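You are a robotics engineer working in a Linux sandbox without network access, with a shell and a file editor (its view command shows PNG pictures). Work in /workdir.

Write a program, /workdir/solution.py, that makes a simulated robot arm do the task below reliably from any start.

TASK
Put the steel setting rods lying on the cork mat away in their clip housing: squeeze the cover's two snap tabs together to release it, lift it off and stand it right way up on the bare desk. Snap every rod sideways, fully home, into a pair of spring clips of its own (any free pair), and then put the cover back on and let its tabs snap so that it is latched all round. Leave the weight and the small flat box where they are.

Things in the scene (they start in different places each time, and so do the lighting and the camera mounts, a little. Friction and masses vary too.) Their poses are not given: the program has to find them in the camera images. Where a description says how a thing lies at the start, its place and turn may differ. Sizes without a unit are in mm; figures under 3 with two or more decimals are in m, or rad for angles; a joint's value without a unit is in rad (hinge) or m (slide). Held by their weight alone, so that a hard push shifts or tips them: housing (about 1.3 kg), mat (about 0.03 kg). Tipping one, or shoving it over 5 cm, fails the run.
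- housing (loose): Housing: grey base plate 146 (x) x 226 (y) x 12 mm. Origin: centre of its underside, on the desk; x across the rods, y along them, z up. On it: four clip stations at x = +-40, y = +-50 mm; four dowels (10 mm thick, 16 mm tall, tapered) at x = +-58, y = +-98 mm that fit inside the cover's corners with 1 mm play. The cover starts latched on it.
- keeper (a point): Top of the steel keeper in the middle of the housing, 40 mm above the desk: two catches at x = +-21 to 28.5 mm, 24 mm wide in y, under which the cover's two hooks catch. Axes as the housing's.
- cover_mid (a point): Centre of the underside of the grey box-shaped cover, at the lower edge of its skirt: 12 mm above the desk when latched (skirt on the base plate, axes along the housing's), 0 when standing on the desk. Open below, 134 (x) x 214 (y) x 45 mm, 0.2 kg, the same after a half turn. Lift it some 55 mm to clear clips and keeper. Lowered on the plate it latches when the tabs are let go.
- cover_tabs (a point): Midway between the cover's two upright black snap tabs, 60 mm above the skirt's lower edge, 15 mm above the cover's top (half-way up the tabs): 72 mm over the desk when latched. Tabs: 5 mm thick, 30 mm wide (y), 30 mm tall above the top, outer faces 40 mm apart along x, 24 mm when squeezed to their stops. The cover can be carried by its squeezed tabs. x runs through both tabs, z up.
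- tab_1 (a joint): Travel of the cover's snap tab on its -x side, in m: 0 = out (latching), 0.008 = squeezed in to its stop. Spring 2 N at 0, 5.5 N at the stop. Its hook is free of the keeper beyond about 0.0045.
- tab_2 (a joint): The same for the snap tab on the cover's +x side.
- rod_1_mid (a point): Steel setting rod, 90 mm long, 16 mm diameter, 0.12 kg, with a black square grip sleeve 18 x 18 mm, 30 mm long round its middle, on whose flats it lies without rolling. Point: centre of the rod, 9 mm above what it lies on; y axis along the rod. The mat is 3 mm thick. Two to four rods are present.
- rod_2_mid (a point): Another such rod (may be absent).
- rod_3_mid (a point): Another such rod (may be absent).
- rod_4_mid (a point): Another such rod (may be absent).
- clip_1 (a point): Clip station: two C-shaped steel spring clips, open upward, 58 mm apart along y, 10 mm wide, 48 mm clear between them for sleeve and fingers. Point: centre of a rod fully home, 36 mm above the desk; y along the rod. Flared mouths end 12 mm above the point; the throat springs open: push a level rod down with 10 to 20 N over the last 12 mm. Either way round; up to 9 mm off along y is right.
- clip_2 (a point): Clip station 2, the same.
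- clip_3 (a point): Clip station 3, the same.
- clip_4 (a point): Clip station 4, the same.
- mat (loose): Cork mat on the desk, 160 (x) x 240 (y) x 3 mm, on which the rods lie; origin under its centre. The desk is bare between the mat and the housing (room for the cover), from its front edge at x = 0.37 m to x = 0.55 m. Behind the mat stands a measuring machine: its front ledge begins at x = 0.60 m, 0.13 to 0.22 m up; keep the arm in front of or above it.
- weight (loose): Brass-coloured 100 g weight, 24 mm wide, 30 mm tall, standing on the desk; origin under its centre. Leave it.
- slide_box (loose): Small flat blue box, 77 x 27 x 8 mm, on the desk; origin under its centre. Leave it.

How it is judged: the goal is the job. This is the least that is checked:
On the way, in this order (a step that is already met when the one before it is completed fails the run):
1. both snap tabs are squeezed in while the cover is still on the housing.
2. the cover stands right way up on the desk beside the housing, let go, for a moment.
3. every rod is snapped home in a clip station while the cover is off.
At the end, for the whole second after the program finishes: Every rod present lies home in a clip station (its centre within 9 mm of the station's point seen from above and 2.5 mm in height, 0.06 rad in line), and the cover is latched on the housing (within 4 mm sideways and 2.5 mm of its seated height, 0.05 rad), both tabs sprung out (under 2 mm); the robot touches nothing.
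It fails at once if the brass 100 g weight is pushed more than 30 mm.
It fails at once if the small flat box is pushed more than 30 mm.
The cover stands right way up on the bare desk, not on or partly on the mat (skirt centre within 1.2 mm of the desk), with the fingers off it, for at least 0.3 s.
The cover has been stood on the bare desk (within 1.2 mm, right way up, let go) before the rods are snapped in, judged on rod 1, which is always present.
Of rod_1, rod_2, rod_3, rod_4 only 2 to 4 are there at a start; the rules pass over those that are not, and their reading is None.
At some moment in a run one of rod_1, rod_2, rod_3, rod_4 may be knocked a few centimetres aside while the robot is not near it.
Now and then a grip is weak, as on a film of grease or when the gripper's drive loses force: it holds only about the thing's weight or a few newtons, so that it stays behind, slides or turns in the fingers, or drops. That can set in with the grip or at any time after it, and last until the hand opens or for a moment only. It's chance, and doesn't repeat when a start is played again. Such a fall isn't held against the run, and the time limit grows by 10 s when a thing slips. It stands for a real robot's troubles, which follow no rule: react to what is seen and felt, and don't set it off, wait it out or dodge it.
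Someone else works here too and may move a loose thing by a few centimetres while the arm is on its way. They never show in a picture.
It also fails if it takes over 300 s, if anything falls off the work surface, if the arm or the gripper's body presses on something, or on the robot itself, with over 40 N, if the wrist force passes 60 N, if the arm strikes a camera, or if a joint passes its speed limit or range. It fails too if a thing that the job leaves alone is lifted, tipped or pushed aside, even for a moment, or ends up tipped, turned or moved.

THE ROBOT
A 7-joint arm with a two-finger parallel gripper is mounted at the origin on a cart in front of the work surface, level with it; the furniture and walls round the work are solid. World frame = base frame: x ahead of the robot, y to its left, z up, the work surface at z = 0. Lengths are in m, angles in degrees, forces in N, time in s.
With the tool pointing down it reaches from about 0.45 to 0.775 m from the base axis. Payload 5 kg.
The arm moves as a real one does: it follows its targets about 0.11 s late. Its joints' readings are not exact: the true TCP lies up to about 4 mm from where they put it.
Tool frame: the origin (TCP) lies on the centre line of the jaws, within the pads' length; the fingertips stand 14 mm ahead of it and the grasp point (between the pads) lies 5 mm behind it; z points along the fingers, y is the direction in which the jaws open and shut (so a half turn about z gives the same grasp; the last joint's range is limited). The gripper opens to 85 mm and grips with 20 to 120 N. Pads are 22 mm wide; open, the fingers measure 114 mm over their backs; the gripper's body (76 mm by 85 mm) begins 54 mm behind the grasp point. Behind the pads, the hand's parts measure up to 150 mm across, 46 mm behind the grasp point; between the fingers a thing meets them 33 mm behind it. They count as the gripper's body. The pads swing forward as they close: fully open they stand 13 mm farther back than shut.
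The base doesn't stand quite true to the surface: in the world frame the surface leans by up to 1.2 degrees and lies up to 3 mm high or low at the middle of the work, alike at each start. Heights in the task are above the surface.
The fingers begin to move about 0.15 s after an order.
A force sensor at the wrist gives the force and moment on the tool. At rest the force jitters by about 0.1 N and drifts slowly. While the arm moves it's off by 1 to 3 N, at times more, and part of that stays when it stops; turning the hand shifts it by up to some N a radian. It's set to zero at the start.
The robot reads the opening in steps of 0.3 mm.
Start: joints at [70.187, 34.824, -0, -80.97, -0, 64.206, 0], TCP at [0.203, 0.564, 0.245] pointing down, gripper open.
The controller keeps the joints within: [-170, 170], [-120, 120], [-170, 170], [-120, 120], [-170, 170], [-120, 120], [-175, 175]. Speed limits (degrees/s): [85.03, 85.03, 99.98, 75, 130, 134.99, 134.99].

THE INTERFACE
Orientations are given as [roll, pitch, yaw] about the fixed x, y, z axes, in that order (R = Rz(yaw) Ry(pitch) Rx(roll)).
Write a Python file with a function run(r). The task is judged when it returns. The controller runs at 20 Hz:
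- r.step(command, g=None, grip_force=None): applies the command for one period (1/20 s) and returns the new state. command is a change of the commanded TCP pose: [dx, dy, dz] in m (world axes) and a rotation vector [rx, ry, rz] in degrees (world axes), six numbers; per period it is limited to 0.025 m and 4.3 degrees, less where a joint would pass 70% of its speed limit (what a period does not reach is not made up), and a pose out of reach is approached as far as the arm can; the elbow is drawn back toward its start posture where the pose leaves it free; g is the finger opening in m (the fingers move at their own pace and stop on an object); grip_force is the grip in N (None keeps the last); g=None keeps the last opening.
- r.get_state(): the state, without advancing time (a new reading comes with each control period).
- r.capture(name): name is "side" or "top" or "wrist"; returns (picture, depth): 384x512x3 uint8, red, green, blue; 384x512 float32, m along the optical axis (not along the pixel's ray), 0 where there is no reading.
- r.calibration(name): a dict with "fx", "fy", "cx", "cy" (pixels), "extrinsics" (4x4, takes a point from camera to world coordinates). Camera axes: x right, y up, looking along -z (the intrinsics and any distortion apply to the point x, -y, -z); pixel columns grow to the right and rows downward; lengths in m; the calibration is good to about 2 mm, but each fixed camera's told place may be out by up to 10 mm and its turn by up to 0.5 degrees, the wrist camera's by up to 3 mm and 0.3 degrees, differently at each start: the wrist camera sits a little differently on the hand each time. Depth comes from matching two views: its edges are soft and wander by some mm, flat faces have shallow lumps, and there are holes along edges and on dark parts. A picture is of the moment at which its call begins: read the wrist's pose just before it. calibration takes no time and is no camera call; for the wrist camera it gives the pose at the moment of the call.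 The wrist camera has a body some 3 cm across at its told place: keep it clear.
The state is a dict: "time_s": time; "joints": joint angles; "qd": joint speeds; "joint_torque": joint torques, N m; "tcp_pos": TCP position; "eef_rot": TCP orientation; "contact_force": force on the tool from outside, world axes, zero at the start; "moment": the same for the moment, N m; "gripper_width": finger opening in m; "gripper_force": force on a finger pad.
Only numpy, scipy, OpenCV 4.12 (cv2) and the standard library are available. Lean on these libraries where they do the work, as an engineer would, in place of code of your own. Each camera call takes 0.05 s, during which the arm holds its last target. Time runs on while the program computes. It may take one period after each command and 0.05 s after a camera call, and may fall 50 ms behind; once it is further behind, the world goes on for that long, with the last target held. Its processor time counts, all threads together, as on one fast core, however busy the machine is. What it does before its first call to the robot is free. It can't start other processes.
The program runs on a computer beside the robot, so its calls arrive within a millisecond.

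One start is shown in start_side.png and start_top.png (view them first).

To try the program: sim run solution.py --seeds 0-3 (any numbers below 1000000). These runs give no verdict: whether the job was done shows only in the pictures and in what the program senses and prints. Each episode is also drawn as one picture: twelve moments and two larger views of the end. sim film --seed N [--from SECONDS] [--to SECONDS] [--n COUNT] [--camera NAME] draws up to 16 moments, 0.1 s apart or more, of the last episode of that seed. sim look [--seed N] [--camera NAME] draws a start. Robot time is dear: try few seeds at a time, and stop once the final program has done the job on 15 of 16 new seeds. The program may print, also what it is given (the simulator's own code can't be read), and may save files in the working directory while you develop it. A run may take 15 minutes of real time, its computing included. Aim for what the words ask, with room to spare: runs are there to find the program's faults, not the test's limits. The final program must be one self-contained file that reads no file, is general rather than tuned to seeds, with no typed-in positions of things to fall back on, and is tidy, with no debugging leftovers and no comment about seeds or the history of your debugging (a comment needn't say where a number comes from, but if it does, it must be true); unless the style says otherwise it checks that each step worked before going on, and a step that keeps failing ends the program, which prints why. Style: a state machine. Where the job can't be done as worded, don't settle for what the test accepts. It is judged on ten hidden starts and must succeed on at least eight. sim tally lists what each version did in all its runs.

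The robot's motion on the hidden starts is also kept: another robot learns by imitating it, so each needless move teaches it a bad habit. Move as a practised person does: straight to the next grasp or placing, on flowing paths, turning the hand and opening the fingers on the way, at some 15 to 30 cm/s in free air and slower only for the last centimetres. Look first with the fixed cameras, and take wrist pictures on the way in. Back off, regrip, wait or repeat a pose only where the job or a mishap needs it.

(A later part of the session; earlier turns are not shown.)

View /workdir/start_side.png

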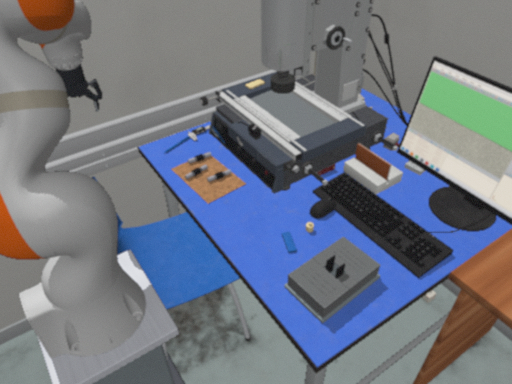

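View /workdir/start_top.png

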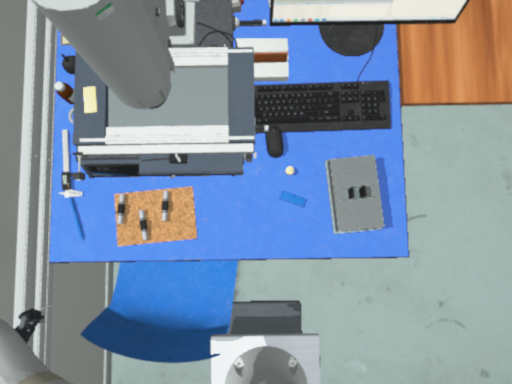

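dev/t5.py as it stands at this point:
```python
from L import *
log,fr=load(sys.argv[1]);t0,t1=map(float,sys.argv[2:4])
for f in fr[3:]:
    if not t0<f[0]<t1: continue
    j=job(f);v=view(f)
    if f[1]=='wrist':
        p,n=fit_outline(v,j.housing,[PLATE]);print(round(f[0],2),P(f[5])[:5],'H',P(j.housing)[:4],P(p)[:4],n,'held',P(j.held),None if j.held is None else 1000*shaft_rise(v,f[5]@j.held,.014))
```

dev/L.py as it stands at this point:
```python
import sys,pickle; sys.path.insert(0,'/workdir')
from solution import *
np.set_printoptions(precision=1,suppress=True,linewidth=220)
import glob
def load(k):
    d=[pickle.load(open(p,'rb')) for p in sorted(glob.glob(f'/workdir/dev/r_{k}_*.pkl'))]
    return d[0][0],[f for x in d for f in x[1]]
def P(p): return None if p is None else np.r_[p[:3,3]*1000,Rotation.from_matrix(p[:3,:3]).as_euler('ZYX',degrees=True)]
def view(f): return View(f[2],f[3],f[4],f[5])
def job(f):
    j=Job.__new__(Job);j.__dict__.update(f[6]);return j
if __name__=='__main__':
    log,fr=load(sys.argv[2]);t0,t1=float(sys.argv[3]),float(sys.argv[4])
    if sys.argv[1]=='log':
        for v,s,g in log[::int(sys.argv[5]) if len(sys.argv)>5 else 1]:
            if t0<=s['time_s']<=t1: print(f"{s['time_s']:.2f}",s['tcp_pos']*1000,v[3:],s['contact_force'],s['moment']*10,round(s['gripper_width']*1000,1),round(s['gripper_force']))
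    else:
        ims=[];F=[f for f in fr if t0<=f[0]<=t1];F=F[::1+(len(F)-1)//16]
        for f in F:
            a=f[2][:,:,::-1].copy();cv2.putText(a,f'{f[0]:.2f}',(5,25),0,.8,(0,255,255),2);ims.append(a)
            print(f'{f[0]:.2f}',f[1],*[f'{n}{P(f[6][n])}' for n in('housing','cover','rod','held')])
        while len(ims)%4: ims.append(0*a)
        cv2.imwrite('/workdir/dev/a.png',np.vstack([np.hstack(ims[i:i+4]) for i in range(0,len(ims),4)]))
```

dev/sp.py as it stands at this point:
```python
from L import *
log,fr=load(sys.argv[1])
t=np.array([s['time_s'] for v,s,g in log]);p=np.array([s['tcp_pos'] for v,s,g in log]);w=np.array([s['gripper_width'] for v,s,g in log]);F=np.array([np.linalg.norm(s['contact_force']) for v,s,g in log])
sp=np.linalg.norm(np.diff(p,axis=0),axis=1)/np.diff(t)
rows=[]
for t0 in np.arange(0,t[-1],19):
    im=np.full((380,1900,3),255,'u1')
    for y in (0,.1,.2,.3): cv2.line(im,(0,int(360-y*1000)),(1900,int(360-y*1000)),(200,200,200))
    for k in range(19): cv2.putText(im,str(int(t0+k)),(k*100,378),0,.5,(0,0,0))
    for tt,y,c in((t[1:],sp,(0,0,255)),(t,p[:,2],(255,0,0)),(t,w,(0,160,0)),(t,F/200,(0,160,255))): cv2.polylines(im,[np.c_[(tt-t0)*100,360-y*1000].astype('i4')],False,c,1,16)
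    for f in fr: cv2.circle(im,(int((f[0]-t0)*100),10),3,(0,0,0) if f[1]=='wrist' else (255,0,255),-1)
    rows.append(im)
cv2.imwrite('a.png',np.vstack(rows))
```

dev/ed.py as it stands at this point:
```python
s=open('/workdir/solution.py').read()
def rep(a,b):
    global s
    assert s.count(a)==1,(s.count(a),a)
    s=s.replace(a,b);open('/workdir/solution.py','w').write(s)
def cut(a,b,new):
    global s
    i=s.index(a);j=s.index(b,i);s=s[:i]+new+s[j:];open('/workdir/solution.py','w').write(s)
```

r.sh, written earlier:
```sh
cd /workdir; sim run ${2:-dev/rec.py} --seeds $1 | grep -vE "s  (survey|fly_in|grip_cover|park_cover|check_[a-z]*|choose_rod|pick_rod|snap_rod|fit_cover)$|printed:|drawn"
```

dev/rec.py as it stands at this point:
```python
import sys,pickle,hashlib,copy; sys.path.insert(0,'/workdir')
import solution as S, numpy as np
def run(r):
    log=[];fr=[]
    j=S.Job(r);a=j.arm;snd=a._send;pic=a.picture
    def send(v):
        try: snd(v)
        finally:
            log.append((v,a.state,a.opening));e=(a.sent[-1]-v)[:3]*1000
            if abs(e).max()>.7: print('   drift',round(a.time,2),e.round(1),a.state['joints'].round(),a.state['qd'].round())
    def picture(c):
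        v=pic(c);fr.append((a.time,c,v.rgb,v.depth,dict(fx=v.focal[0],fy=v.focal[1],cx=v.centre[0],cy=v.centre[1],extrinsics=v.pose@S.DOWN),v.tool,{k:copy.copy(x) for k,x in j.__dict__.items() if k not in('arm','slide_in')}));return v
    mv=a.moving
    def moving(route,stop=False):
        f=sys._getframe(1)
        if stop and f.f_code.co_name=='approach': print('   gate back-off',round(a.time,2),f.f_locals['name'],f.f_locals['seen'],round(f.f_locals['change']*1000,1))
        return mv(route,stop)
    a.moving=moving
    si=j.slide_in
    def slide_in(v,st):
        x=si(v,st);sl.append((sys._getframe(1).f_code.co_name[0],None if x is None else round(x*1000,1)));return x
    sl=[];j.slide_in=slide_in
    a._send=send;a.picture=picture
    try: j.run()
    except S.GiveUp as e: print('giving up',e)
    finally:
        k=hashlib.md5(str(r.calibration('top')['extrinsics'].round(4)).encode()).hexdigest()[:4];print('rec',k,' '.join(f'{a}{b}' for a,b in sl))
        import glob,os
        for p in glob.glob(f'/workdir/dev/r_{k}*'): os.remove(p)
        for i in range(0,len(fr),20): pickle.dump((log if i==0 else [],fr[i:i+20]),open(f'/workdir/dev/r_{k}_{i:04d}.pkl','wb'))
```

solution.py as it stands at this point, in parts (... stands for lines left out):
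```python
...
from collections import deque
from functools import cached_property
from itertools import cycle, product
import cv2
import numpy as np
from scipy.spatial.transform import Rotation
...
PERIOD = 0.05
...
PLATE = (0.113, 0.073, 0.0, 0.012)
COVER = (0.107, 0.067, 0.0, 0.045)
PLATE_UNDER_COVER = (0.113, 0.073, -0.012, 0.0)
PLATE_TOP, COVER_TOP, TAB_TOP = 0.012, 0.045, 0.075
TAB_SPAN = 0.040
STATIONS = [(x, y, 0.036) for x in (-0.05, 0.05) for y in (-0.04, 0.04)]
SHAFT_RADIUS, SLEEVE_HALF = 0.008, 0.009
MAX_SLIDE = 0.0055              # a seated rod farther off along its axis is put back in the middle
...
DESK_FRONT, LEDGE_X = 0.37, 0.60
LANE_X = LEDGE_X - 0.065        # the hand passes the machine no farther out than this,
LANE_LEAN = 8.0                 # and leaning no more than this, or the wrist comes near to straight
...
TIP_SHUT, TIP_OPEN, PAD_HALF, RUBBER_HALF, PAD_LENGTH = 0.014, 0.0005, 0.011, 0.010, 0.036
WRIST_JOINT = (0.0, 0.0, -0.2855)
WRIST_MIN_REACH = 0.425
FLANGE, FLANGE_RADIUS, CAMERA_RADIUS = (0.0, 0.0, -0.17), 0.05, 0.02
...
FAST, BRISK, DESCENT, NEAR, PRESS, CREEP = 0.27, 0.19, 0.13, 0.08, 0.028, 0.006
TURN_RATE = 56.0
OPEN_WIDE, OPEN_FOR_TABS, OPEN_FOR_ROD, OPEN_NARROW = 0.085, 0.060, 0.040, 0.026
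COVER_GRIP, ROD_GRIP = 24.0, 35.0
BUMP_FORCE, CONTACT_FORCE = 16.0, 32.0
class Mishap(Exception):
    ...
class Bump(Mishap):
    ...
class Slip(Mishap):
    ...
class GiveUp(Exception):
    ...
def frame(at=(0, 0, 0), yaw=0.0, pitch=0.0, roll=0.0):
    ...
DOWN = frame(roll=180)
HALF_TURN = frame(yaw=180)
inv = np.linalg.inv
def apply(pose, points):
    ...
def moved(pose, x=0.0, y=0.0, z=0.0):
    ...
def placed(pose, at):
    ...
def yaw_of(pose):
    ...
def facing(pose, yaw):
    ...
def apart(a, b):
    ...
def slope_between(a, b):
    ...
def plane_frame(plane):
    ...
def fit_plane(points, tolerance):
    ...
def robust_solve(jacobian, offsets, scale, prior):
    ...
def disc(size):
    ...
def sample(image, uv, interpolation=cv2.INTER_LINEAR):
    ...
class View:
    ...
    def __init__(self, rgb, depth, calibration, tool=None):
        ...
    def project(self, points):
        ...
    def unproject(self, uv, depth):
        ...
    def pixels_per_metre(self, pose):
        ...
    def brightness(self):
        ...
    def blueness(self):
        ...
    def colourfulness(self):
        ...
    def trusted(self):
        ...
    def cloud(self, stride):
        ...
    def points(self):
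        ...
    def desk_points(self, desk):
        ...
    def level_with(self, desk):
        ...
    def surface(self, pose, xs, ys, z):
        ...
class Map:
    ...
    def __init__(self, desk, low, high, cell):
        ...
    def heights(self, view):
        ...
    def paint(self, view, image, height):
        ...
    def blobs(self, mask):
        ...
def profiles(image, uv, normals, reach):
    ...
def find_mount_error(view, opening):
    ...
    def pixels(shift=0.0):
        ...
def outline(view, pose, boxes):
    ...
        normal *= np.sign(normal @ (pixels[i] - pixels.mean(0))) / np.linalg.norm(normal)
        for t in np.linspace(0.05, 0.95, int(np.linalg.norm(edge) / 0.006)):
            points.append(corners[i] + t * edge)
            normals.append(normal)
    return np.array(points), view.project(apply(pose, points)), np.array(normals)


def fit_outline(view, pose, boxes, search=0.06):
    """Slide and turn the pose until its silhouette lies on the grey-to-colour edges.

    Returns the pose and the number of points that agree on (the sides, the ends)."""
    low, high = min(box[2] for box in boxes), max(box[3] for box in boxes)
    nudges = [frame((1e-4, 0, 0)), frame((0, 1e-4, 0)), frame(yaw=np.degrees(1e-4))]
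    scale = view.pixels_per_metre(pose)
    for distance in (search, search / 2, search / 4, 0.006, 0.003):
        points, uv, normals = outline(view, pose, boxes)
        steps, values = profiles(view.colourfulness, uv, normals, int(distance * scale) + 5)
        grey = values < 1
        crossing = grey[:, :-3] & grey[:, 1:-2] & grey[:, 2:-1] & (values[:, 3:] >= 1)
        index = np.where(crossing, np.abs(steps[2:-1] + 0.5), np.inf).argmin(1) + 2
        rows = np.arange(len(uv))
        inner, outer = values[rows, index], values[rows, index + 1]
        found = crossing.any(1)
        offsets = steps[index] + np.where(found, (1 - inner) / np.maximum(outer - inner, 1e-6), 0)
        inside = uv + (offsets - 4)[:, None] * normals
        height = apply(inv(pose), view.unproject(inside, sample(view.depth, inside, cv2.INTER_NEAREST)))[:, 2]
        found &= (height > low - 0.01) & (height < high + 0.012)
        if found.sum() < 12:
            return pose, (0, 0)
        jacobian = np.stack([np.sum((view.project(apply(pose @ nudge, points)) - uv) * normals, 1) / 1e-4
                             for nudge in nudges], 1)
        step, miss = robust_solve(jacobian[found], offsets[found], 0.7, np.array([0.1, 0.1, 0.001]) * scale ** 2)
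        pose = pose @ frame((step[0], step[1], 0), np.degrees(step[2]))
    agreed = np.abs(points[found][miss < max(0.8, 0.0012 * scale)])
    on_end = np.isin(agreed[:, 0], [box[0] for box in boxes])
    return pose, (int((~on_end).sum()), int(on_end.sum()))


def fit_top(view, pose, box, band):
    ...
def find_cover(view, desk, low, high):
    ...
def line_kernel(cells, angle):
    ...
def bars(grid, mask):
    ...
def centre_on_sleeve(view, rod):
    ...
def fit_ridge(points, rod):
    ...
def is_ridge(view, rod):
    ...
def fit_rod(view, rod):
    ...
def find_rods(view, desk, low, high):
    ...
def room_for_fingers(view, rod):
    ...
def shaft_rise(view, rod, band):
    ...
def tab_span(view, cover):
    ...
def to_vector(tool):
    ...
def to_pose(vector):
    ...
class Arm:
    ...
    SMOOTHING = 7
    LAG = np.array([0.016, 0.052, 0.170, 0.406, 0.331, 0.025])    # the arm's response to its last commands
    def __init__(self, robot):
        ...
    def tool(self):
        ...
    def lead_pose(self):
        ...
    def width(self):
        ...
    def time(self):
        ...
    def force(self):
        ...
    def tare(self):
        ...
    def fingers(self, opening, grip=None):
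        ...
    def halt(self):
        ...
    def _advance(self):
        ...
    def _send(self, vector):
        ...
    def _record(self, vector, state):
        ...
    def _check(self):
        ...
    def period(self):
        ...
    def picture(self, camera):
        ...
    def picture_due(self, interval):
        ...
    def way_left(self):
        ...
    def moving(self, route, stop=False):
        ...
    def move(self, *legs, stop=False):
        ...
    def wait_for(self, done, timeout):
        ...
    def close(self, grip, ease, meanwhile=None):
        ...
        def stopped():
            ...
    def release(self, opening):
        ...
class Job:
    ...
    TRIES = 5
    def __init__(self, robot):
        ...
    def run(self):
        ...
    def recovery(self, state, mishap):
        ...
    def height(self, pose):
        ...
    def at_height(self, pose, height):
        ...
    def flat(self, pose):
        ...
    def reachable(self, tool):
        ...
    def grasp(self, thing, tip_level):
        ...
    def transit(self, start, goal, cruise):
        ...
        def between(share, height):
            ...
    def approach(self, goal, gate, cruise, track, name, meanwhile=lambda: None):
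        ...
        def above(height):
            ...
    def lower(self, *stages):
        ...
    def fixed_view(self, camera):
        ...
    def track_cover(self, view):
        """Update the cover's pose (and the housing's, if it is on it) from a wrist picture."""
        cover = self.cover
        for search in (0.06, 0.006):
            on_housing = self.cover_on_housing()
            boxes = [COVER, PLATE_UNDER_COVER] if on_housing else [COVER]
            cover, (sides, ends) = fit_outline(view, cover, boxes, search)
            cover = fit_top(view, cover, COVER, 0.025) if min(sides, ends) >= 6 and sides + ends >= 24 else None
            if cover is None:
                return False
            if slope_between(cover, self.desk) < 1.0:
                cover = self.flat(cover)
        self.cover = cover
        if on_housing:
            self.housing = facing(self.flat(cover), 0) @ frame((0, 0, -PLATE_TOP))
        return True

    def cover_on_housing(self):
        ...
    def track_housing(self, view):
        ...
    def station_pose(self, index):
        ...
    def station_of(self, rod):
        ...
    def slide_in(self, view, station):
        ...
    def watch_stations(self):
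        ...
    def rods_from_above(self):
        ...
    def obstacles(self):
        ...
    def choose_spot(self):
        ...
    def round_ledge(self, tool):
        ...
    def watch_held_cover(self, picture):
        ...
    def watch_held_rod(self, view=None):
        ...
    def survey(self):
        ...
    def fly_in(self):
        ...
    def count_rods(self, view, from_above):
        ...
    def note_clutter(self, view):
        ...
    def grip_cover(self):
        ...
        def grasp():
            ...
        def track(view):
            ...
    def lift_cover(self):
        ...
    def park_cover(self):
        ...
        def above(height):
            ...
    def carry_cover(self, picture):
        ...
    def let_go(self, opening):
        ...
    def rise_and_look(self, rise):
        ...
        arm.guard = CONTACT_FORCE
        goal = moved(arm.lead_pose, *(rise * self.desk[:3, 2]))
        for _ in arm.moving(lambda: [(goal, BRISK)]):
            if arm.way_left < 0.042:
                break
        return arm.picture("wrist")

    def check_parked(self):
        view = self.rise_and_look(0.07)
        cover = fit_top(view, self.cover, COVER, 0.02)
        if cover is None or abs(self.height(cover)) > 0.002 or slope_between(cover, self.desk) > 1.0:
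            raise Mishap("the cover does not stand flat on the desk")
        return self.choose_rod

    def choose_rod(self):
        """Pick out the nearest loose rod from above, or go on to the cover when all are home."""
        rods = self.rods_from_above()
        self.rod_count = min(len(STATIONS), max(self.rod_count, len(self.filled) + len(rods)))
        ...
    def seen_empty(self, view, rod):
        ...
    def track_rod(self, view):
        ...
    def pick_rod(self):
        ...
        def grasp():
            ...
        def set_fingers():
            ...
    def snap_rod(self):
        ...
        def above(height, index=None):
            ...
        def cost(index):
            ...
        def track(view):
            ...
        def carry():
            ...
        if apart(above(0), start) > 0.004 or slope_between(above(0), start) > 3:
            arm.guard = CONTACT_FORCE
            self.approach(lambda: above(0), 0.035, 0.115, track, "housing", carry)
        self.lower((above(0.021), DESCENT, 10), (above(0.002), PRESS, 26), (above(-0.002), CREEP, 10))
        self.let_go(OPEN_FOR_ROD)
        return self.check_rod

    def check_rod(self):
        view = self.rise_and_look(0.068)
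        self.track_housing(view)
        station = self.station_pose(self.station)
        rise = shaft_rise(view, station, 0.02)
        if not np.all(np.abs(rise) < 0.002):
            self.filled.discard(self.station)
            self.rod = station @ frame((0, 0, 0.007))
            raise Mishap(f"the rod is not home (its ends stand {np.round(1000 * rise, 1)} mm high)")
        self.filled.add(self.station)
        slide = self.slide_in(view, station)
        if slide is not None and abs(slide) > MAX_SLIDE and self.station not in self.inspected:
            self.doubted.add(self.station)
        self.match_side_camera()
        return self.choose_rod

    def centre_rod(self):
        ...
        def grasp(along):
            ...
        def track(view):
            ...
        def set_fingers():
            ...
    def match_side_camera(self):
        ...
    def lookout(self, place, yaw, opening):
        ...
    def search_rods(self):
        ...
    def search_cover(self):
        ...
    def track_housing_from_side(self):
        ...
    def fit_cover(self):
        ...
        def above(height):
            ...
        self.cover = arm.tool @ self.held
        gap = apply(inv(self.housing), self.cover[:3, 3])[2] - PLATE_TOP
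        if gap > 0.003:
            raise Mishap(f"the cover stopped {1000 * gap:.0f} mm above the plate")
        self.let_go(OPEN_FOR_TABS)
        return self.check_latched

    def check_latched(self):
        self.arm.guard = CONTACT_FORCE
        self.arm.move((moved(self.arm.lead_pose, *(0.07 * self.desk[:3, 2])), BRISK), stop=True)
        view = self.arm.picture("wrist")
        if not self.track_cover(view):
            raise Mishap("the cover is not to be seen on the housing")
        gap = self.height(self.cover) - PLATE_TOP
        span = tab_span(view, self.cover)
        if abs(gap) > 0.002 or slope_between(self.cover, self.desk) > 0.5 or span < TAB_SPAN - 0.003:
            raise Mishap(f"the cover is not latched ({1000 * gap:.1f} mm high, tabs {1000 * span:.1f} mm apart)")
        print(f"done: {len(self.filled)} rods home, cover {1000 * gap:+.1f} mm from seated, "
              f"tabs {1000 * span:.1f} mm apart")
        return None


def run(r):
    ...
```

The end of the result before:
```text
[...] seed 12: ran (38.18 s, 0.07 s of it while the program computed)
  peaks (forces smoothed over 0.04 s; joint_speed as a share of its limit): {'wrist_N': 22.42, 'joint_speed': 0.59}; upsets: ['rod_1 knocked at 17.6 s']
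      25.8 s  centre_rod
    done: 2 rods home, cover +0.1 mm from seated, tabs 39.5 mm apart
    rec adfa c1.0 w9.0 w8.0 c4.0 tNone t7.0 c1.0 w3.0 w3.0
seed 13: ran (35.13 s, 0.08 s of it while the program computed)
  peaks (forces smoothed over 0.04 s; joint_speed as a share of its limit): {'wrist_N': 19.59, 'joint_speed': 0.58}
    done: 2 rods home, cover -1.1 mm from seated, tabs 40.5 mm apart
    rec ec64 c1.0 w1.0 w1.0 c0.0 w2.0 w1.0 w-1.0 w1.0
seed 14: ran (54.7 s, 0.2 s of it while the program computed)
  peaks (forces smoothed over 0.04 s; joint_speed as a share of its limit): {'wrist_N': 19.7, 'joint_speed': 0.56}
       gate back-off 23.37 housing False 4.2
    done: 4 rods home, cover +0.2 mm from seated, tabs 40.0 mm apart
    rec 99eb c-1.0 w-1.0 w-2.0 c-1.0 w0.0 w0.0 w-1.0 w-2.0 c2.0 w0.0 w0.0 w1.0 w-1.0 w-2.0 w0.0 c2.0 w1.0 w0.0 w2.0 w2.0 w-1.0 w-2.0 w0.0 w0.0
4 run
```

```bash
cd /workdir/dev; python3 t5.py 99eb 22 25.5; python3 - <<'E'
from L import *
for k in('efd5','ec64','99eb','f6fc','adfa'):
    log,fr=load(k);f=fr[-1];j=job(f);v=view(f);j.track_cover(v);d=plane_frame(fit_plane(v.desk_points(j.desk),.002)[0])
    c=fit_top(v,j.cover,COVER,.02)
    print(k,j.height(j.cover)*1000,(inv(d)@j.cover)[2,3]*1000,slope_between(c,d),slope_between(c,j.desk),P(j.spot),P(j.cover)[:4],P(job(fr[12]).housing)[:4])
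    f=[f for f in fr if f[1]=='wrist' and f[6]['spot'] is not None and f[6]['held'] is None][0];j=job(f);v=view(f);pts=v.desk_points(j.desk);d=plane_frame(fit_plane(pts,.002)[0]);c=fit_top(v,j.cover,COVER,.02)
    print('   parked',j.height(c)*1000,(inv(d)@c)[2,3]*1000,slope_between(c,d),slope_between(c,j.desk),len(pts))
E
python3 sp.py f6fc; cp a.png b.png;python3 L.py pic f6fc 5 32 >/dev/null
```

View /workdir/dev/b.png

View /workdir/dev/a.png

```text
22.77 [ 503.5 -166.7  117.2    5.9    0.1] H [ 547.9 -272.3    3.1   11.3] [ 548.7 -273.2    3.1   12.4] (30, 9) held [   0.1    0.     8.5    0.    -0.  -180. ] [0.2 0.2]
23.12 [ 505.1 -261.1  117.8    9.2    0.2] H [ 547.9 -272.3    3.1   11.3] [ 548.7 -272.5    3.1   11.7] (40, 3) held [   0.1    0.     8.2    0.    -0.  -180. ] [-0.1 -0. ]
23.37 [ 505.7 -311.3  104.9   10.9    0.1] H [ 547.9 -272.3    3.1   11.3] [ 548.8 -272.     3.1   13.1] (27, 2) held [   0.1    0.     8.3    0.     0.  -180. ] [-0.1  0.1]
24.02 [ 507.9 -321.8  121.9   13.1    0.4] H [ 548.4 -272.2    3.1   13.1] [ 548.4 -272.2    3.1   13.1] (31, 9) held [   0.1    0.     8.3    0.     0.2 -180. ] [-0. -0.]
efd5 10.300636528657137 12.0101401792027 0.016175644855028835 0.32939851785226826 [454.  -28.5   1.5 -90.   -0.7  -0.2] [ 537.5 -299.6   14.9  -16.8] [ 538.8 -295.5    3.   -16.1]
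   parked -0.8592448351217483 -0.08112514587888149 0.029928907071873425 0.3408074373232877 2666
ec64 10.922741363579147 12.040899873556969 0.01998422840909393 0.37522533258308693 [474.  -44.6   1.  -90.   -0.6   0. ] [ 549.9 -301.2   14.8   -8.5] [ 550.  -301.6    3.    -8.1]
   parked -0.27645641200327603 0.0005971383558803223 0.05275739996125078 0.3787761509188582 2586
99eb 12.160504085960069 11.920417670779138 0.017778603374922805 0.20070722657333992 [454.  -20.8   1.2 -90.   -0.5  -0.1] [ 546.2 -274.2   15.2   12.4] [ 546.6 -272.8    3.3   12.5]
   parked -0.08471912642013979 -0.11920058400844238 0.13491350317833592 0.17381226809288927 2621
f6fc 11.197324759791844 11.808136802599208 0.04437491074187508 0.2579873719213772 [484.   98.8   1.   -0.   -0.1  -0.5] [ 568.  -252.3   15.5    9.8] [ 567.8 -253.2    3.6    9.7]
   parked -0.7121555176153582 -0.11846924622218236 0.06604746488228722 0.2764797719479003 2610
adfa 12.122709001606184 11.91204092072354 0.033784785323802954 0.218297863122688 [474.   15.7   0.8 -90.   -0.5  -0.1] [ 546.8 -245.    14.8  -11.1] [ 547.  -246.3    2.9  -11.1]
   parked -0.24830349784614783 -0.15424315364385596 0.04670978642838098 0.11598064848749243 2490
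```

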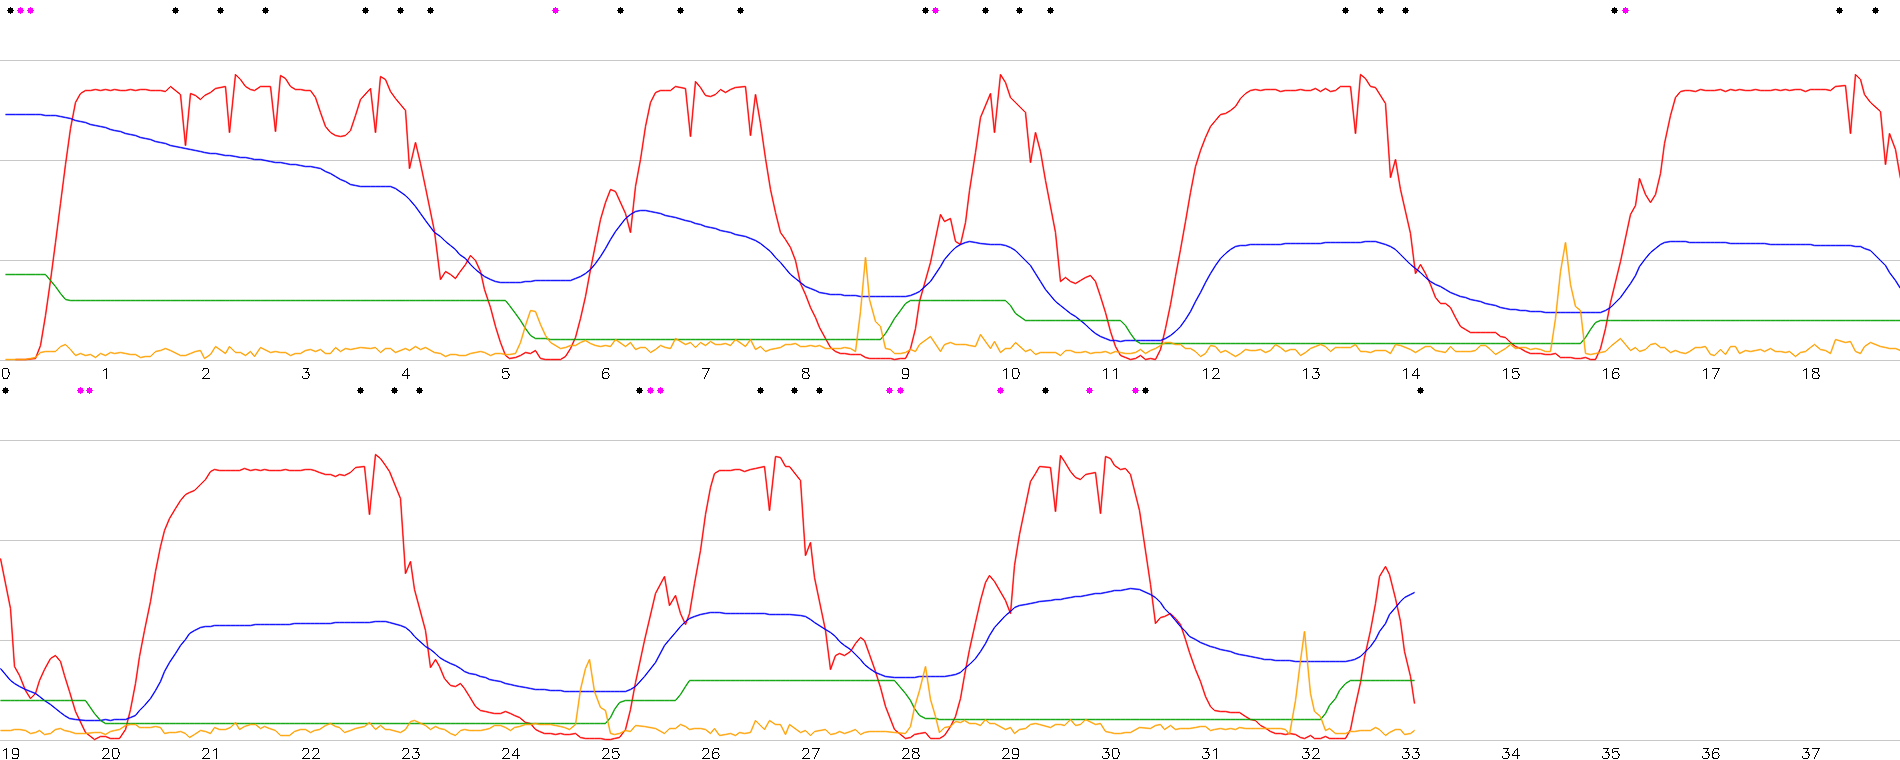

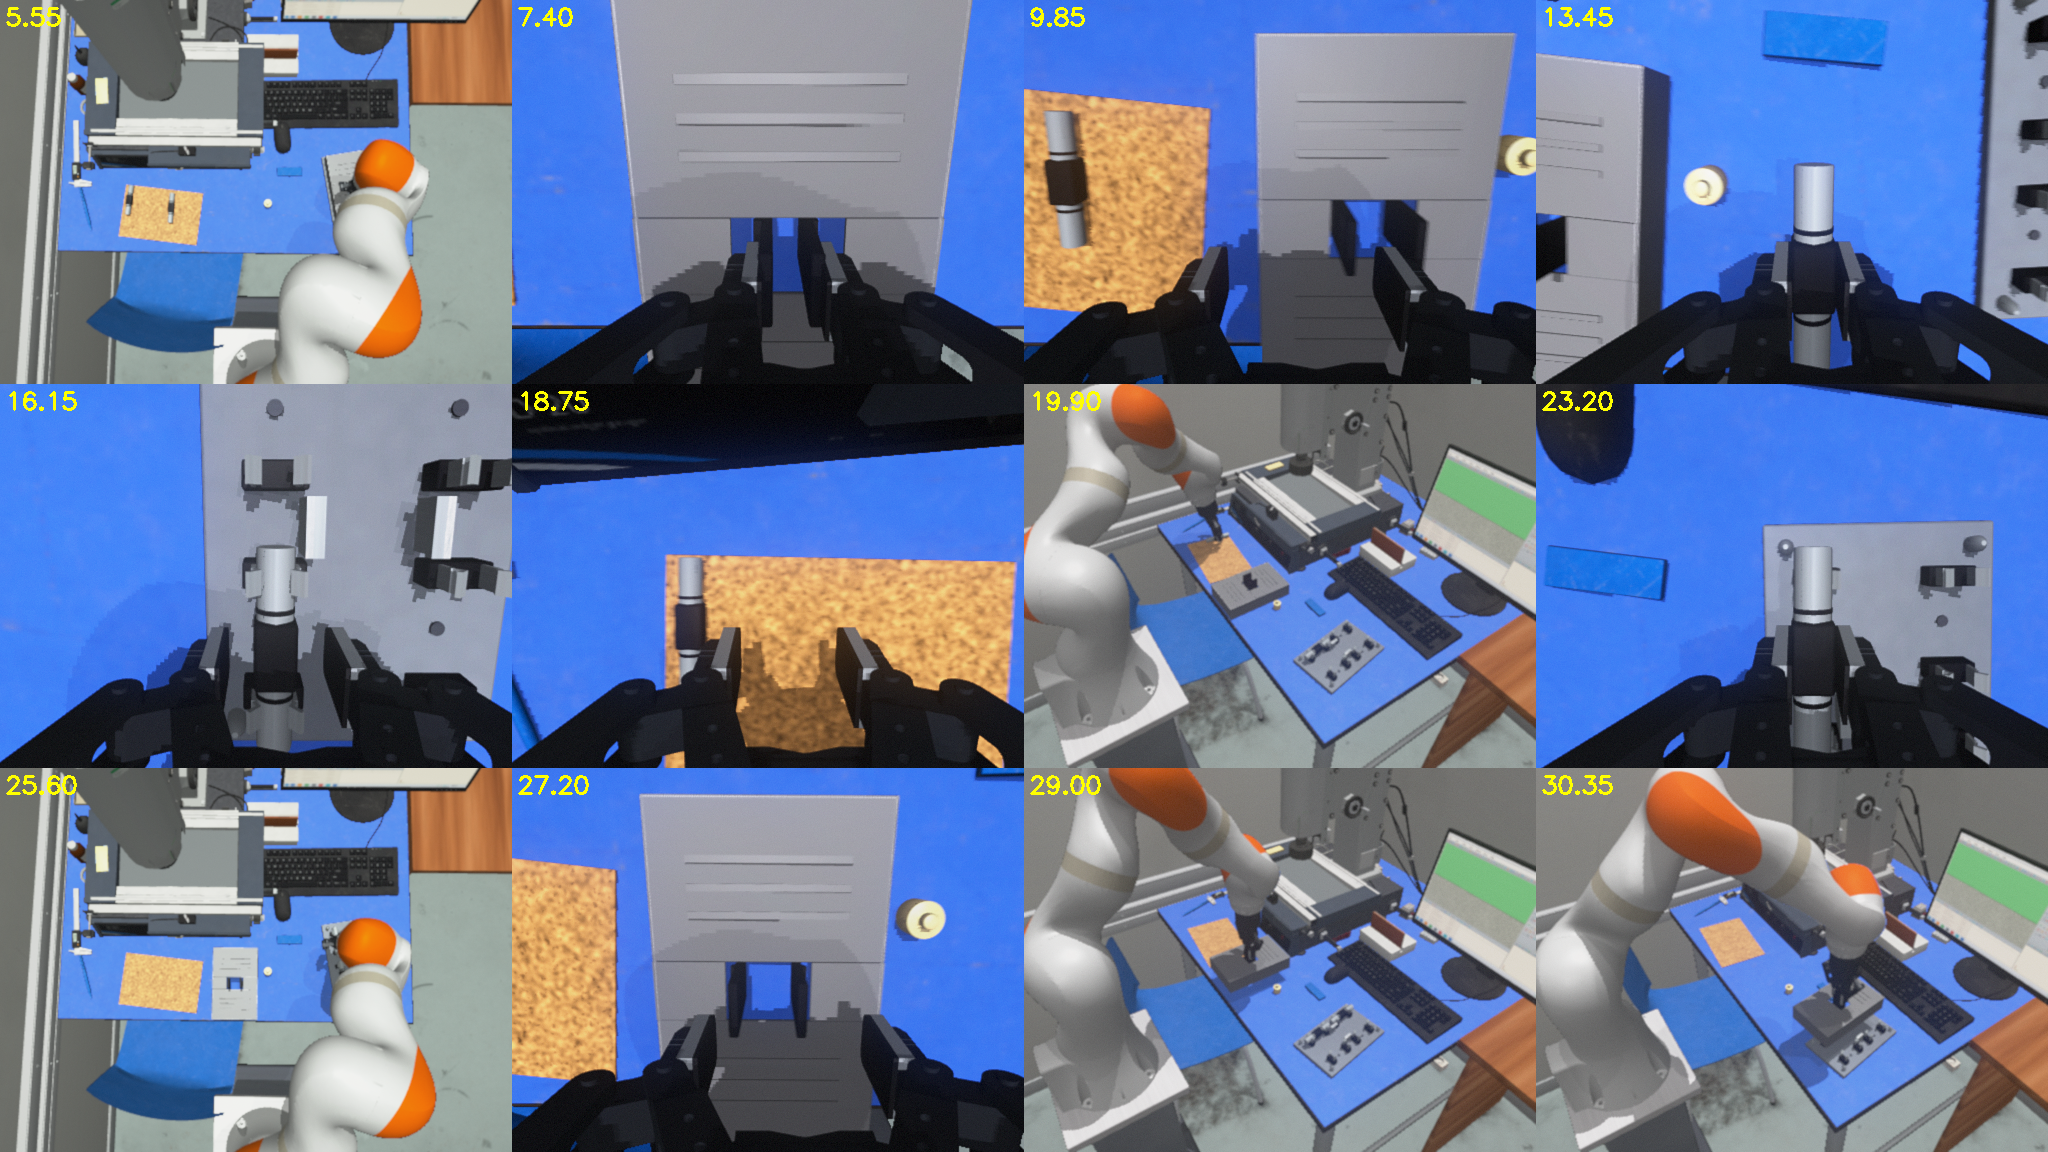

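```bash
cd /workdir/dev; cat > t7.py <<'E'
from L import *
import solution as S,inspect
src=inspect.getsource(S.fit_outline)
def variant(kind):
    s=src
    if kind in('margin','m2'):
        s=s.replace("for nudge in nudges], 1)","for nudge in nudges]+[np.ones(len(uv))], 1)").replace("np.array([0.1, 0.1, 0.001]) * scale ** 2","np.r_[np.array([0.1, 0.1, 0.001]) * scale ** 2,0.5]")
    if kind in('wide','m2'): s=s.replace("offsets[found], 0.7,","offsets[found], 2.0,")
    if kind=='z':
        s=s.replace("frame(yaw=np.degrees(1e-4))]","frame(yaw=np.degrees(1e-4)),frame((0,0,1e-4))]").replace("0.1, 0.001]","0.1, 0.001,0.1]")
    g=dict(vars(S));exec(s,g);return g['fit_outline']
V={k:variant(k) for k in('base','wide','margin','m2','z')}
res={k:[] for k in V}
for k in('efd5','ec64','99eb','f6fc','adfa','15d2','d129','ab1b','914a'):
    log,fr=load(k);o={n:[] for n in V}
    for f in fr[4:]:
        j=job(f)
        if f[1]!='wrist' or j.spot is None or (j.held is not None and j.held[2,3]>.03) or j.cover_on_housing(): continue
        v=view(f);c=apply(inv(j.housing),v.pose[:3,3])
        if abs(c[1])>.073: continue
        for n,fn in V.items():
            p,m=fn(v,j.housing,[PLATE]);o[n].append([*P(p)[[0,1,3]],*m,f[0]])
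    for n in V:
        a=np.array(o[n]);ok=a[:,3]>=10;e=a[:,:3]-np.median(a[ok&(a[:,4]>=6),:3],0);e[a[:,4]<6,0]=np.nan;res[n]+=np.c_[e,a[:,3:5]][ok].tolist()
    if k in('efd5','99eb'):print(np.c_[np.array(o['base']),np.array(o['m2'])[:,:5]])
np.set_printoptions(precision=2)
for n in V: a=np.array(res[n]);print(n,len(a),np.sqrt(np.nanmean(a[:,:3]**2,0)),np.nanmax(abs(a[:,:3]),0),a[:,3:].mean(0))
E
python3 t7.py
```

```text
[[ 541.6 -297.3  -16.9   29.    10.    14.9  539.9 -296.   -16.2   49.    10. ]
 [ 540.1 -295.5  -16.7   31.     5.    17.   539.8 -295.2  -16.2   30.     5. ]
 [ 539.  -295.5  -16.2   14.    24.    23.1  539.7 -296.7  -16.2   24.    24. ]
 [ 539.  -295.   -16.2   19.    24.    25.2  539.3 -295.6  -16.2   19.    24. ]
 [ 537.8 -299.6  -16.2   19.    24.    33.5  539.7 -298.8  -16.3   37.    24. ]
 [ 537.2 -299.   -16.2   17.    24.    33.8  539.4 -297.8  -16.2   27.    24. ]
 [ 537.2 -299.4  -16.8   13.    24.    35.9  538.5 -298.8  -16.8   23.    24. ]
 [ 536.9 -301.   -16.3   20.     0.    43.1  536.9 -300.9  -16.9   69.     0. ]
 [ 538.3 -300.7  -16.    24.     1.    43.4  537.3 -299.7  -17.    63.     0. ]
 [ 537.6 -298.7  -15.8   29.     0.    45.5  537.5 -298.8  -16.6   48.     0. ]
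 [ 537.  -298.3  -17.    30.    24.    46.6  536.1 -296.6  -17.    40.    24. ]]
[[ 548.9 -271.8   11.7   28.     6.    15.   547.  -272.    12.5   49.     6. ]
 [ 548.1 -272.3   11.3   26.     6.    17.1  547.2 -272.1   12.1   28.     5. ]
 [ 548.7 -272.5   11.7   40.     3.    23.1  546.7 -272.4   12.2   66.     2. ]
 [ 548.8 -272.    13.1   27.     2.    23.4  546.7 -272.6   12.2   59.     3. ]
 [ 548.4 -272.2   13.1   31.     9.    24.   546.6 -272.7   12.2   57.     9. ]
 [ 546.9 -272.4   13.7   24.     2.    26.3  546.3 -273.    12.6   44.     3. ]
 [ 546.7 -272.    12.6   19.    24.    33.2  547.7 -272.7   12.6   31.    24. ]
 [ 546.9 -272.    12.6   10.    24.    35.3  547.8 -272.7   12.6   19.    24. ]
 [ 546.7 -273.1   12.6   30.    24.    42.2  547.6 -272.9   12.6   38.    24. ]
 [ 546.9 -274.6   12.6   20.    24.    42.5  547.8 -273.2   12.6   33.    24. ]
 [ 547.  -274.8   12.6   14.    24.    44.5  547.8 -273.4   12.7   28.    24. ]
 [ 548.9 -273.6   12.6   37.     9.    46.   547.3 -272.8   12.6   37.    16. ]]
base 63 [1.02 1.08 0.56] [3.8  3.31 1.28] [25.48 13.54]
wide 64 [0.98 1.   0.51] [3.76 3.08 1.23] [27.19 13.61]
margin 64 [0.58 0.92 0.21] [3.32 4.37 0.75] [37.72 13.8 ]
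m2 64 [0.58 0.91 0.21] [3.33 4.22 0.75] [37.91 13.78]
z 64 [0.52 0.87 0.21] [2.95 4.19 0.76] [37.69 13.69]
```

```bash
cd /workdir/dev; python3 - <<'E'
from ed import *
rep('''        jacobian = np.stack([np.sum((view.project(apply(pose @ nudge, points)) - uv) * normals, 1) / 1e-4
                             for nudge in nudges], 1)
        step, miss = robust_solve(jacobian[found], offsets[found], 0.7, np.array([0.1, 0.1, 0.001]) * scale ** 2)
''','''        jacobian = np.stack([np.sum((view.project(apply(pose @ nudge, points)) - uv) * normals, 1) / 1e-4
                             for nudge in nudges] + [np.ones(len(uv))], 1)
        step, miss = robust_solve(jacobian[found], offsets[found], 1.0, prior)
''')
rep('''    scale = view.pixels_per_metre(pose)
''','''    scale = view.pixels_per_metre(pose)
    prior = np.r_[np.array([0.1, 0.1, 0.001]) * scale ** 2, 0.5]
''')
rep('''    Returns the pose and the number of points''','''    A margin all round is fitted too, as blur and glare make a thing look larger or smaller.
    Returns the pose and the number of points''')
rep('''    def check_parked(self):
        view = self.rise_and_look(0.07)
        cover = fit_top(view, self.cover, COVER, 0.02)
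        if cover is None or abs(self.height(cover)) > 0.002 or slope_between(cover, self.desk) > 1.0:
            raise Mishap("the cover does not stand flat on the desk")
''','''    def cover_level(self, view):
        """Height and slope of the cover against the desk beside it in the same picture."""
        cover, beside = fit_top(view, self.cover, COVER, 0.02), view.desk_points(self.desk)
        if cover is None:
            raise Mishap("the cover is not where it was put")
        desk = plane_frame(fit_plane(beside, 0.002)[0]) if len(beside) > 300 else self.desk
        return (inv(desk) @ cover)[2, 3], slope_between(cover, desk)

    def check_parked(self):
        """Make sure that the cover stands flat on the desk itself."""
        height, slope = self.cover_level(self.rise_and_look(0.07))
        if abs(height) > 0.001 or slope > 0.6:
            self.spot = None
            raise Mishap(f"the cover does not stand flat on the desk ({1000 * height:.1f} mm, {slope:.1f} degrees)")
''')
rep('''        gap = self.height(self.cover) - PLATE_TOP
        span = tab_span(view, self.cover)
        if abs(gap) > 0.002 or slope_between(self.cover, self.desk) > 0.5 or span''','''        height, slope = self.cover_level(view)
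        gap, span = height - PLATE_TOP, tab_span(view, self.cover)
        if abs(gap) > 0.0012 or slope > 0.6 or span''')
rep("    def check_latched(self):\n",'    def check_latched(self):\n        """Draw the hand up and make sure that the cover is seated all round with both tabs out."""\n')
rep("    def check_rod(self):\n",'    def check_rod(self):\n        """Make sure that both ends of the rod are down in their clips."""\n')
E
python3 - <<'E'
from L import *
for k in('efd5','ec64','99eb','f6fc','adfa','15d2','d129','ab1b','914a'):
    log,fr=load(k);o=[];sp=[]
    for f in fr[4:]:
        j=job(f)
        if f[1]=='wrist' and j.held is not None and j.held[2,3]>.03:
            p,m=fit_outline(view(f),f[5]@j.held,[COVER],.01);q=P(inv(f[5])@p);o.append((round(float(q[1]),1),round(float(q[3]),1),m[0]))
    f=fr[-1];j=job(f);v=view(f);j.track_cover(v)
    print(k,o,tab_span(v,j.cover))
E
```

```text
efd5 [(-0.0, 0.1, 39), (0.4, 0.1, 31), (0.0, 0.2, 29), (-0.1, 0.2, 26), (0.2, -0.0, 39)] 0.04
ec64 [(0.3, -0.0, 40), (0.5, -0.2, 30), (0.3, 0.1, 36), (0.3, -0.1, 31), (0.4, -0.1, 39), (0.3, 0.1, 37)] 0.04
99eb [(-0.1, 0.1, 41), (-0.3, 0.3, 29), (-0.1, 0.3, 27), (0.2, 0.3, 23), (-0.2, 0.1, 24), (0.1, 0.3, 26), (-0.1, 0.1, 40)] 0.0405
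f6fc [(-0.1, 0.0, 40), (0.2, 0.2, 23), (-0.1, 0.0, 40), (-0.0, -0.0, 41), (0.0, -0.1, 41)] 0.0405
adfa [(0.1, -0.0, 40), (0.2, 0.2, 29), (-0.1, 0.2, 35), (-0.1, 0.1, 32), (-0.1, 0.1, 41)] 0.04
15d2 [(0.3, 0.1, 41), (0.3, 0.2, 31), (-0.0, 0.2, 26), (0.3, 0.2, 24), (0.2, 0.1, 25), (-0.0, 0.2, 36), (0.2, 0.0, 41), (0.1, 0.1, 40)] 0.04
d129 [(-0.2, -0.1, 41), (0.1, 0.0, 29), (-0.0, 0.1, 25), (-0.1, 0.1, 25), (-0.2, 0.2, 26), (-0.4, 0.1, 32), (-0.4, -0.0, 41)] 0.0405
ab1b [(-0.0, -0.1, 42), (0.2, -0.0, 32), (-0.2, 0.1, 29), (0.2, 0.1, 25), (0.1, 0.0, 26), (-0.1, 0.1, 33), (-0.0, -0.1, 42), (-0.1, -0.1, 42)] 0.0405
914a [(0.1, -0.2, 42), (0.1, 0.1, 24), (-0.1, 0.1, 33), (0.0, 0.1, 27), (-0.0, 0.1, 29), (-0.2, 0.1, 31), (-0.1, -0.1, 32), (0.0, -0.2, 41)] 0.0405
```

```bash
cd /workdir/dev; python3 - <<'E'
base=open('rec.py').read()
def mk(name,code):
    open(name,'w').write(base.replace("    try: j.run()",code+"\n    try: j.run()"))
drop='''
    st={'n':0,'k':0};step=r.step
    class R:
        def __getattr__(s,n): return getattr(r,n)
        def step(s,c,g=None,grip_force=None):
            p=a.tool[:3,3]
            if st['k']<len(C) and st['n']==0 and j.held is not None and a.width>.012 and a.width<.03 and C[st['k']](p,j.held[2,3]>.03):
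                st['k']+=1;st['n']=3;print('   INJECT drop',round(a.time,2),p.round(3))
            if st['n']>0: st['n']-=1;g=.06
            return step(c,g=g,grip_force=grip_force)
    a.robot=R()
'''
mk('injA.py',"""    C=[lambda p,c:not c and p[1]<.06 and p[2]>.1, lambda p,c:not c and len(j.filled)==1 and p[1]<j.housing[1,3]+.12 and p[2]>.1, lambda p,c:not c and len(j.filled)==2 and p[1]<.2 and p[2]>.1, lambda p,c:not c and len(j.filled)==3 and p[1]<-.15 and p[2]<.07]"""+drop)
mk('injB.py',"""    C=[lambda p,c:c and p[2]>.11, lambda p,c:c and p[1]>-.1 and p[2]>.11, lambda p,c:c and len(j.filled)>1 and p[1]<-.08 and p[2]>.11,lambda p,c:c and len(j.filled)>1 and S.apart(a.tool,j.housing)<.01 and j.side_bias is not None and p[2]>.1]"""+drop)
mk('injC.py',"""
    rng=np.random.default_rng(1);ap=j.approach;lc=j.lift_cover
    def jog(p):
        t=rng.uniform(0,6.3);return S.moved(p,.035*np.cos(t),.035*np.sin(t))@S.frame(yaw=rng.uniform(-10,10))
    def approach(goal,gate,cruise,track,name,*m):
        if name=='cover':
            on=j.cover_on_housing();j.cover=jog(j.cover)
            if on: j.housing=j.cover@S.frame((0,0,-.012))
        if name=='housing': j.housing=jog(j.housing)
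        if name=='rod': j.rod=jog(j.rod)
        return ap(goal,gate,cruise,track,name,*m)
    def lift():
        if j.side_bias is not None: j.housing=jog(j.housing)
        lc()
    j.__class__=type('J',(S.Job,),dict(approach=staticmethod(approach),lift_cover=staticmethod(lift)))
""")
E
sh r.sh 20-21 dev/injA.py | grep -v drift;  sh r.sh 22-23 dev/injB.py| grep -v drift; sh r.sh 24-25 dev/injC.py| grep -v drift
```

```text
seed 20: ran (68.32 s, 0.27 s of it while the program computed)
  peaks (forces smoothed over 0.04 s; joint_speed as a share of its limit): {'wrist_N': 52.5, 'joint_speed': 0.57}
       INJECT drop 13.57 [0.488 0.059 0.114]
      14.1 s  snap_rod failed: the rod slipped from the fingers
      14.1 s  search_rods
      17.2 s  grip_cover failed: felt 44 N on the way
      17.6 s  search_cover
      33.4 s  search_rods
       INJECT drop 40.15 [ 0.504 -0.143  0.116]
      40.8 s  snap_rod failed: the rod slipped from the fingers
      40.8 s  search_rods
      45.1 s  search_rods failed: a rod is missing
      45.1 s  search_rods
      50.5 s  search_rods failed: a rod is missing
      50.5 s  search_rods
      56.0 s  search_rods failed: a rod is missing
      56.0 s  search_rods
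      61.5 s  search_rods failed: a rod is missing
      61.5 s  search_rods
      66.9 s  search_rods failed: a rod is missing
    giving up search_rods failed 5 times, last because: a rod is missing
    rec f74b c-0.0 w-2.0 w-2.0
seed 21: ran (54.73 s, 0.23 s of it while the program computed)
  peaks (forces smoothed over 0.04 s; joint_speed as a share of its limit): {'wrist_N': 21.68, 'joint_speed': 0.59}; upsets: ['rod_1 knocked at 44.6 s']
       INJECT drop 13.66 [0.495 0.059 0.115]
      14.2 s  snap_rod failed: the rod slipped from the fingers
      14.2 s  search_rods
      26.7 s  search_rods
      30.7 s  search_rods failed: a rod is missing
      30.7 s  search_rods
      36.4 s  search_rods failed: a rod is missing
      36.4 s  search_rods
      42.0 s  search_rods failed: a rod is missing
      42.0 s  search_rods
      47.7 s  search_rods failed: a rod is missing
      47.7 s  search_rods
      53.3 s  search_rods failed: a rod is missing
    giving up search_rods failed 5 times, last because: a rod is missing
    rec 1aa0 c1.0
2 run
seed 22: ran (77.98 s, 0.23 s of it while the program computed)
  peaks (forces smoothed over 0.04 s; joint_speed as a share of its limit): {'wrist_N': 57.35, 'joint_speed': 0.59}
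       INJECT drop 6.05 [ 0.555 -0.232  0.11 ]
       6.3 s  park_cover failed: the cover slipped from the fingers
       6.3 s  search_cover
       INJECT drop 10.7 [ 0.498 -0.095  0.133]
      11.1 s  park_cover failed: the cover slipped from the fingers
      11.1 s  search_cover
       INJECT drop 46.5 [ 0.489 -0.084  0.141]
      46.8 s  fit_cover failed: the cover slipped from the fingers
      46.8 s  search_cover
      53.0 s  search_rods
       INJECT drop 61.05 [ 0.552 -0.227  0.146]
      61.8 s  fit_cover failed: the cover stopped 14 mm above the plate
      65.8 s  search_rods
    done: 3 rods home, cover +0.1 mm from seated, tabs 40.5 mm apart
    rec af0b c-2.0 w-2.0 w-2.0 c1.0 w-2.0 w-0.0 w-2.0 w2.0 c1.0 w-2.0 w3.0 w-0.0 w-2.0 w2.0 w3.0 w-1.0 w3.0 w1.0 w-2.0 w2.0 w2.0 w-1.0 w3.0 w0.0 w-2.0 w2.0 w2.0
seed 23: ran (76.42 s, 0.27 s of it while the program computed)
  peaks (forces smoothed over 0.04 s; joint_speed as a share of its limit): {'wrist_N': 24.92, 'joint_speed': 0.59}; upsets: ['rod_4 knocked at 37.5 s']
       INJECT drop 6.1 [ 0.584 -0.239  0.118]
       6.3 s  park_cover failed: the cover slipped from the fingers
       6.3 s  search_cover
       gate back-off 8.05 cover False 0.0
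       INJECT drop 11.55 [ 0.519 -0.091  0.134]
      11.8 s  park_cover failed: the cover slipped from the fingers
      11.8 s  search_cover
       INJECT drop 54.9 [ 0.516 -0.089  0.141]
      55.1 s  fit_cover failed: the cover slipped from the fingers
      55.1 s  search_cover
      59.0 s  search_cover failed: the cover is not to be seen
      59.0 s  search_cover
      63.0 s  search_cover failed: the cover is not to be seen
      63.0 s  search_cover
      67.0 s  search_cover failed: the cover is not to be seen
      67.0 s  search_cover
      71.0 s  search_cover failed: the cover is not to be seen
      71.0 s  search_cover
      75.0 s  search_cover failed: the cover is not to be seen
    giving up search_cover failed 5 times, last because: the cover is not to be seen
    rec 594d c0.0 w-1.0 w-2.0 c2.0 w-1.0 w2.0 w-2.0 w2.0 c0.0 w-2.0 w-1.0 w2.0 w-1.0 w-2.0 w2.0 c2.0 w-2.0 w-1.0 w2.0 w2.0 w-1.0 w-1.0 w3.0 w2.0
2 run
seed 24: ran (51.03 s, 0.12 s of it while the program computed)
  peaks (forces smoothed over 0.04 s; joint_speed as a share of its limit): {'wrist_N': 28.38, 'joint_speed': 0.58}; upsets: ['rod_2 knocked at 32.8 s']
       gate back-off 4.35 cover True 53.5
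       gate back-off 12.15 rod True 45.4
       gate back-off 21.35 rod False 0.0
       gate back-off 22.0 rod False 0.0
       gate back-off 22.65 rod False 0.0
       gate back-off 23.3 rod False 0.0
       gate back-off 23.95 rod True 35.6
      24.4 s  pick_rod failed: the rod is not where it was expected
      24.4 s  search_rods
    done: 3 rods home, cover +0.2 mm from seated, tabs 40.5 mm apart
    rec ad7d c0.0 w4.0 w2.0 c1.0 w4.0 w2.0 w2.0 w0.0 c1.0 w4.0 w0.0 w2.0 w2.0 w1.0 w0.0
seed 25: ran (51.93 s, 0.08 s of it while the program computed)
  peaks (forces smoothed over 0.04 s; joint_speed as a share of its limit): {'wrist_N': 18.35, 'joint_speed': 0.57}
    done: 4 rods home, cover +0.2 mm from seated, tabs 42.0 mm apart
    rec 74a2 c-1.0 w1.0 w-0.0 c2.0 w1.0 w2.0 w0.0 w2.0 c-1.0 w1.0 w1.0 w2.0 w1.0 w-0.0 w1.0 c2.0 w1.0 w1.0 w1.0 w2.0 w2.0 w0.0 w3.0 w2.0
2 run
```

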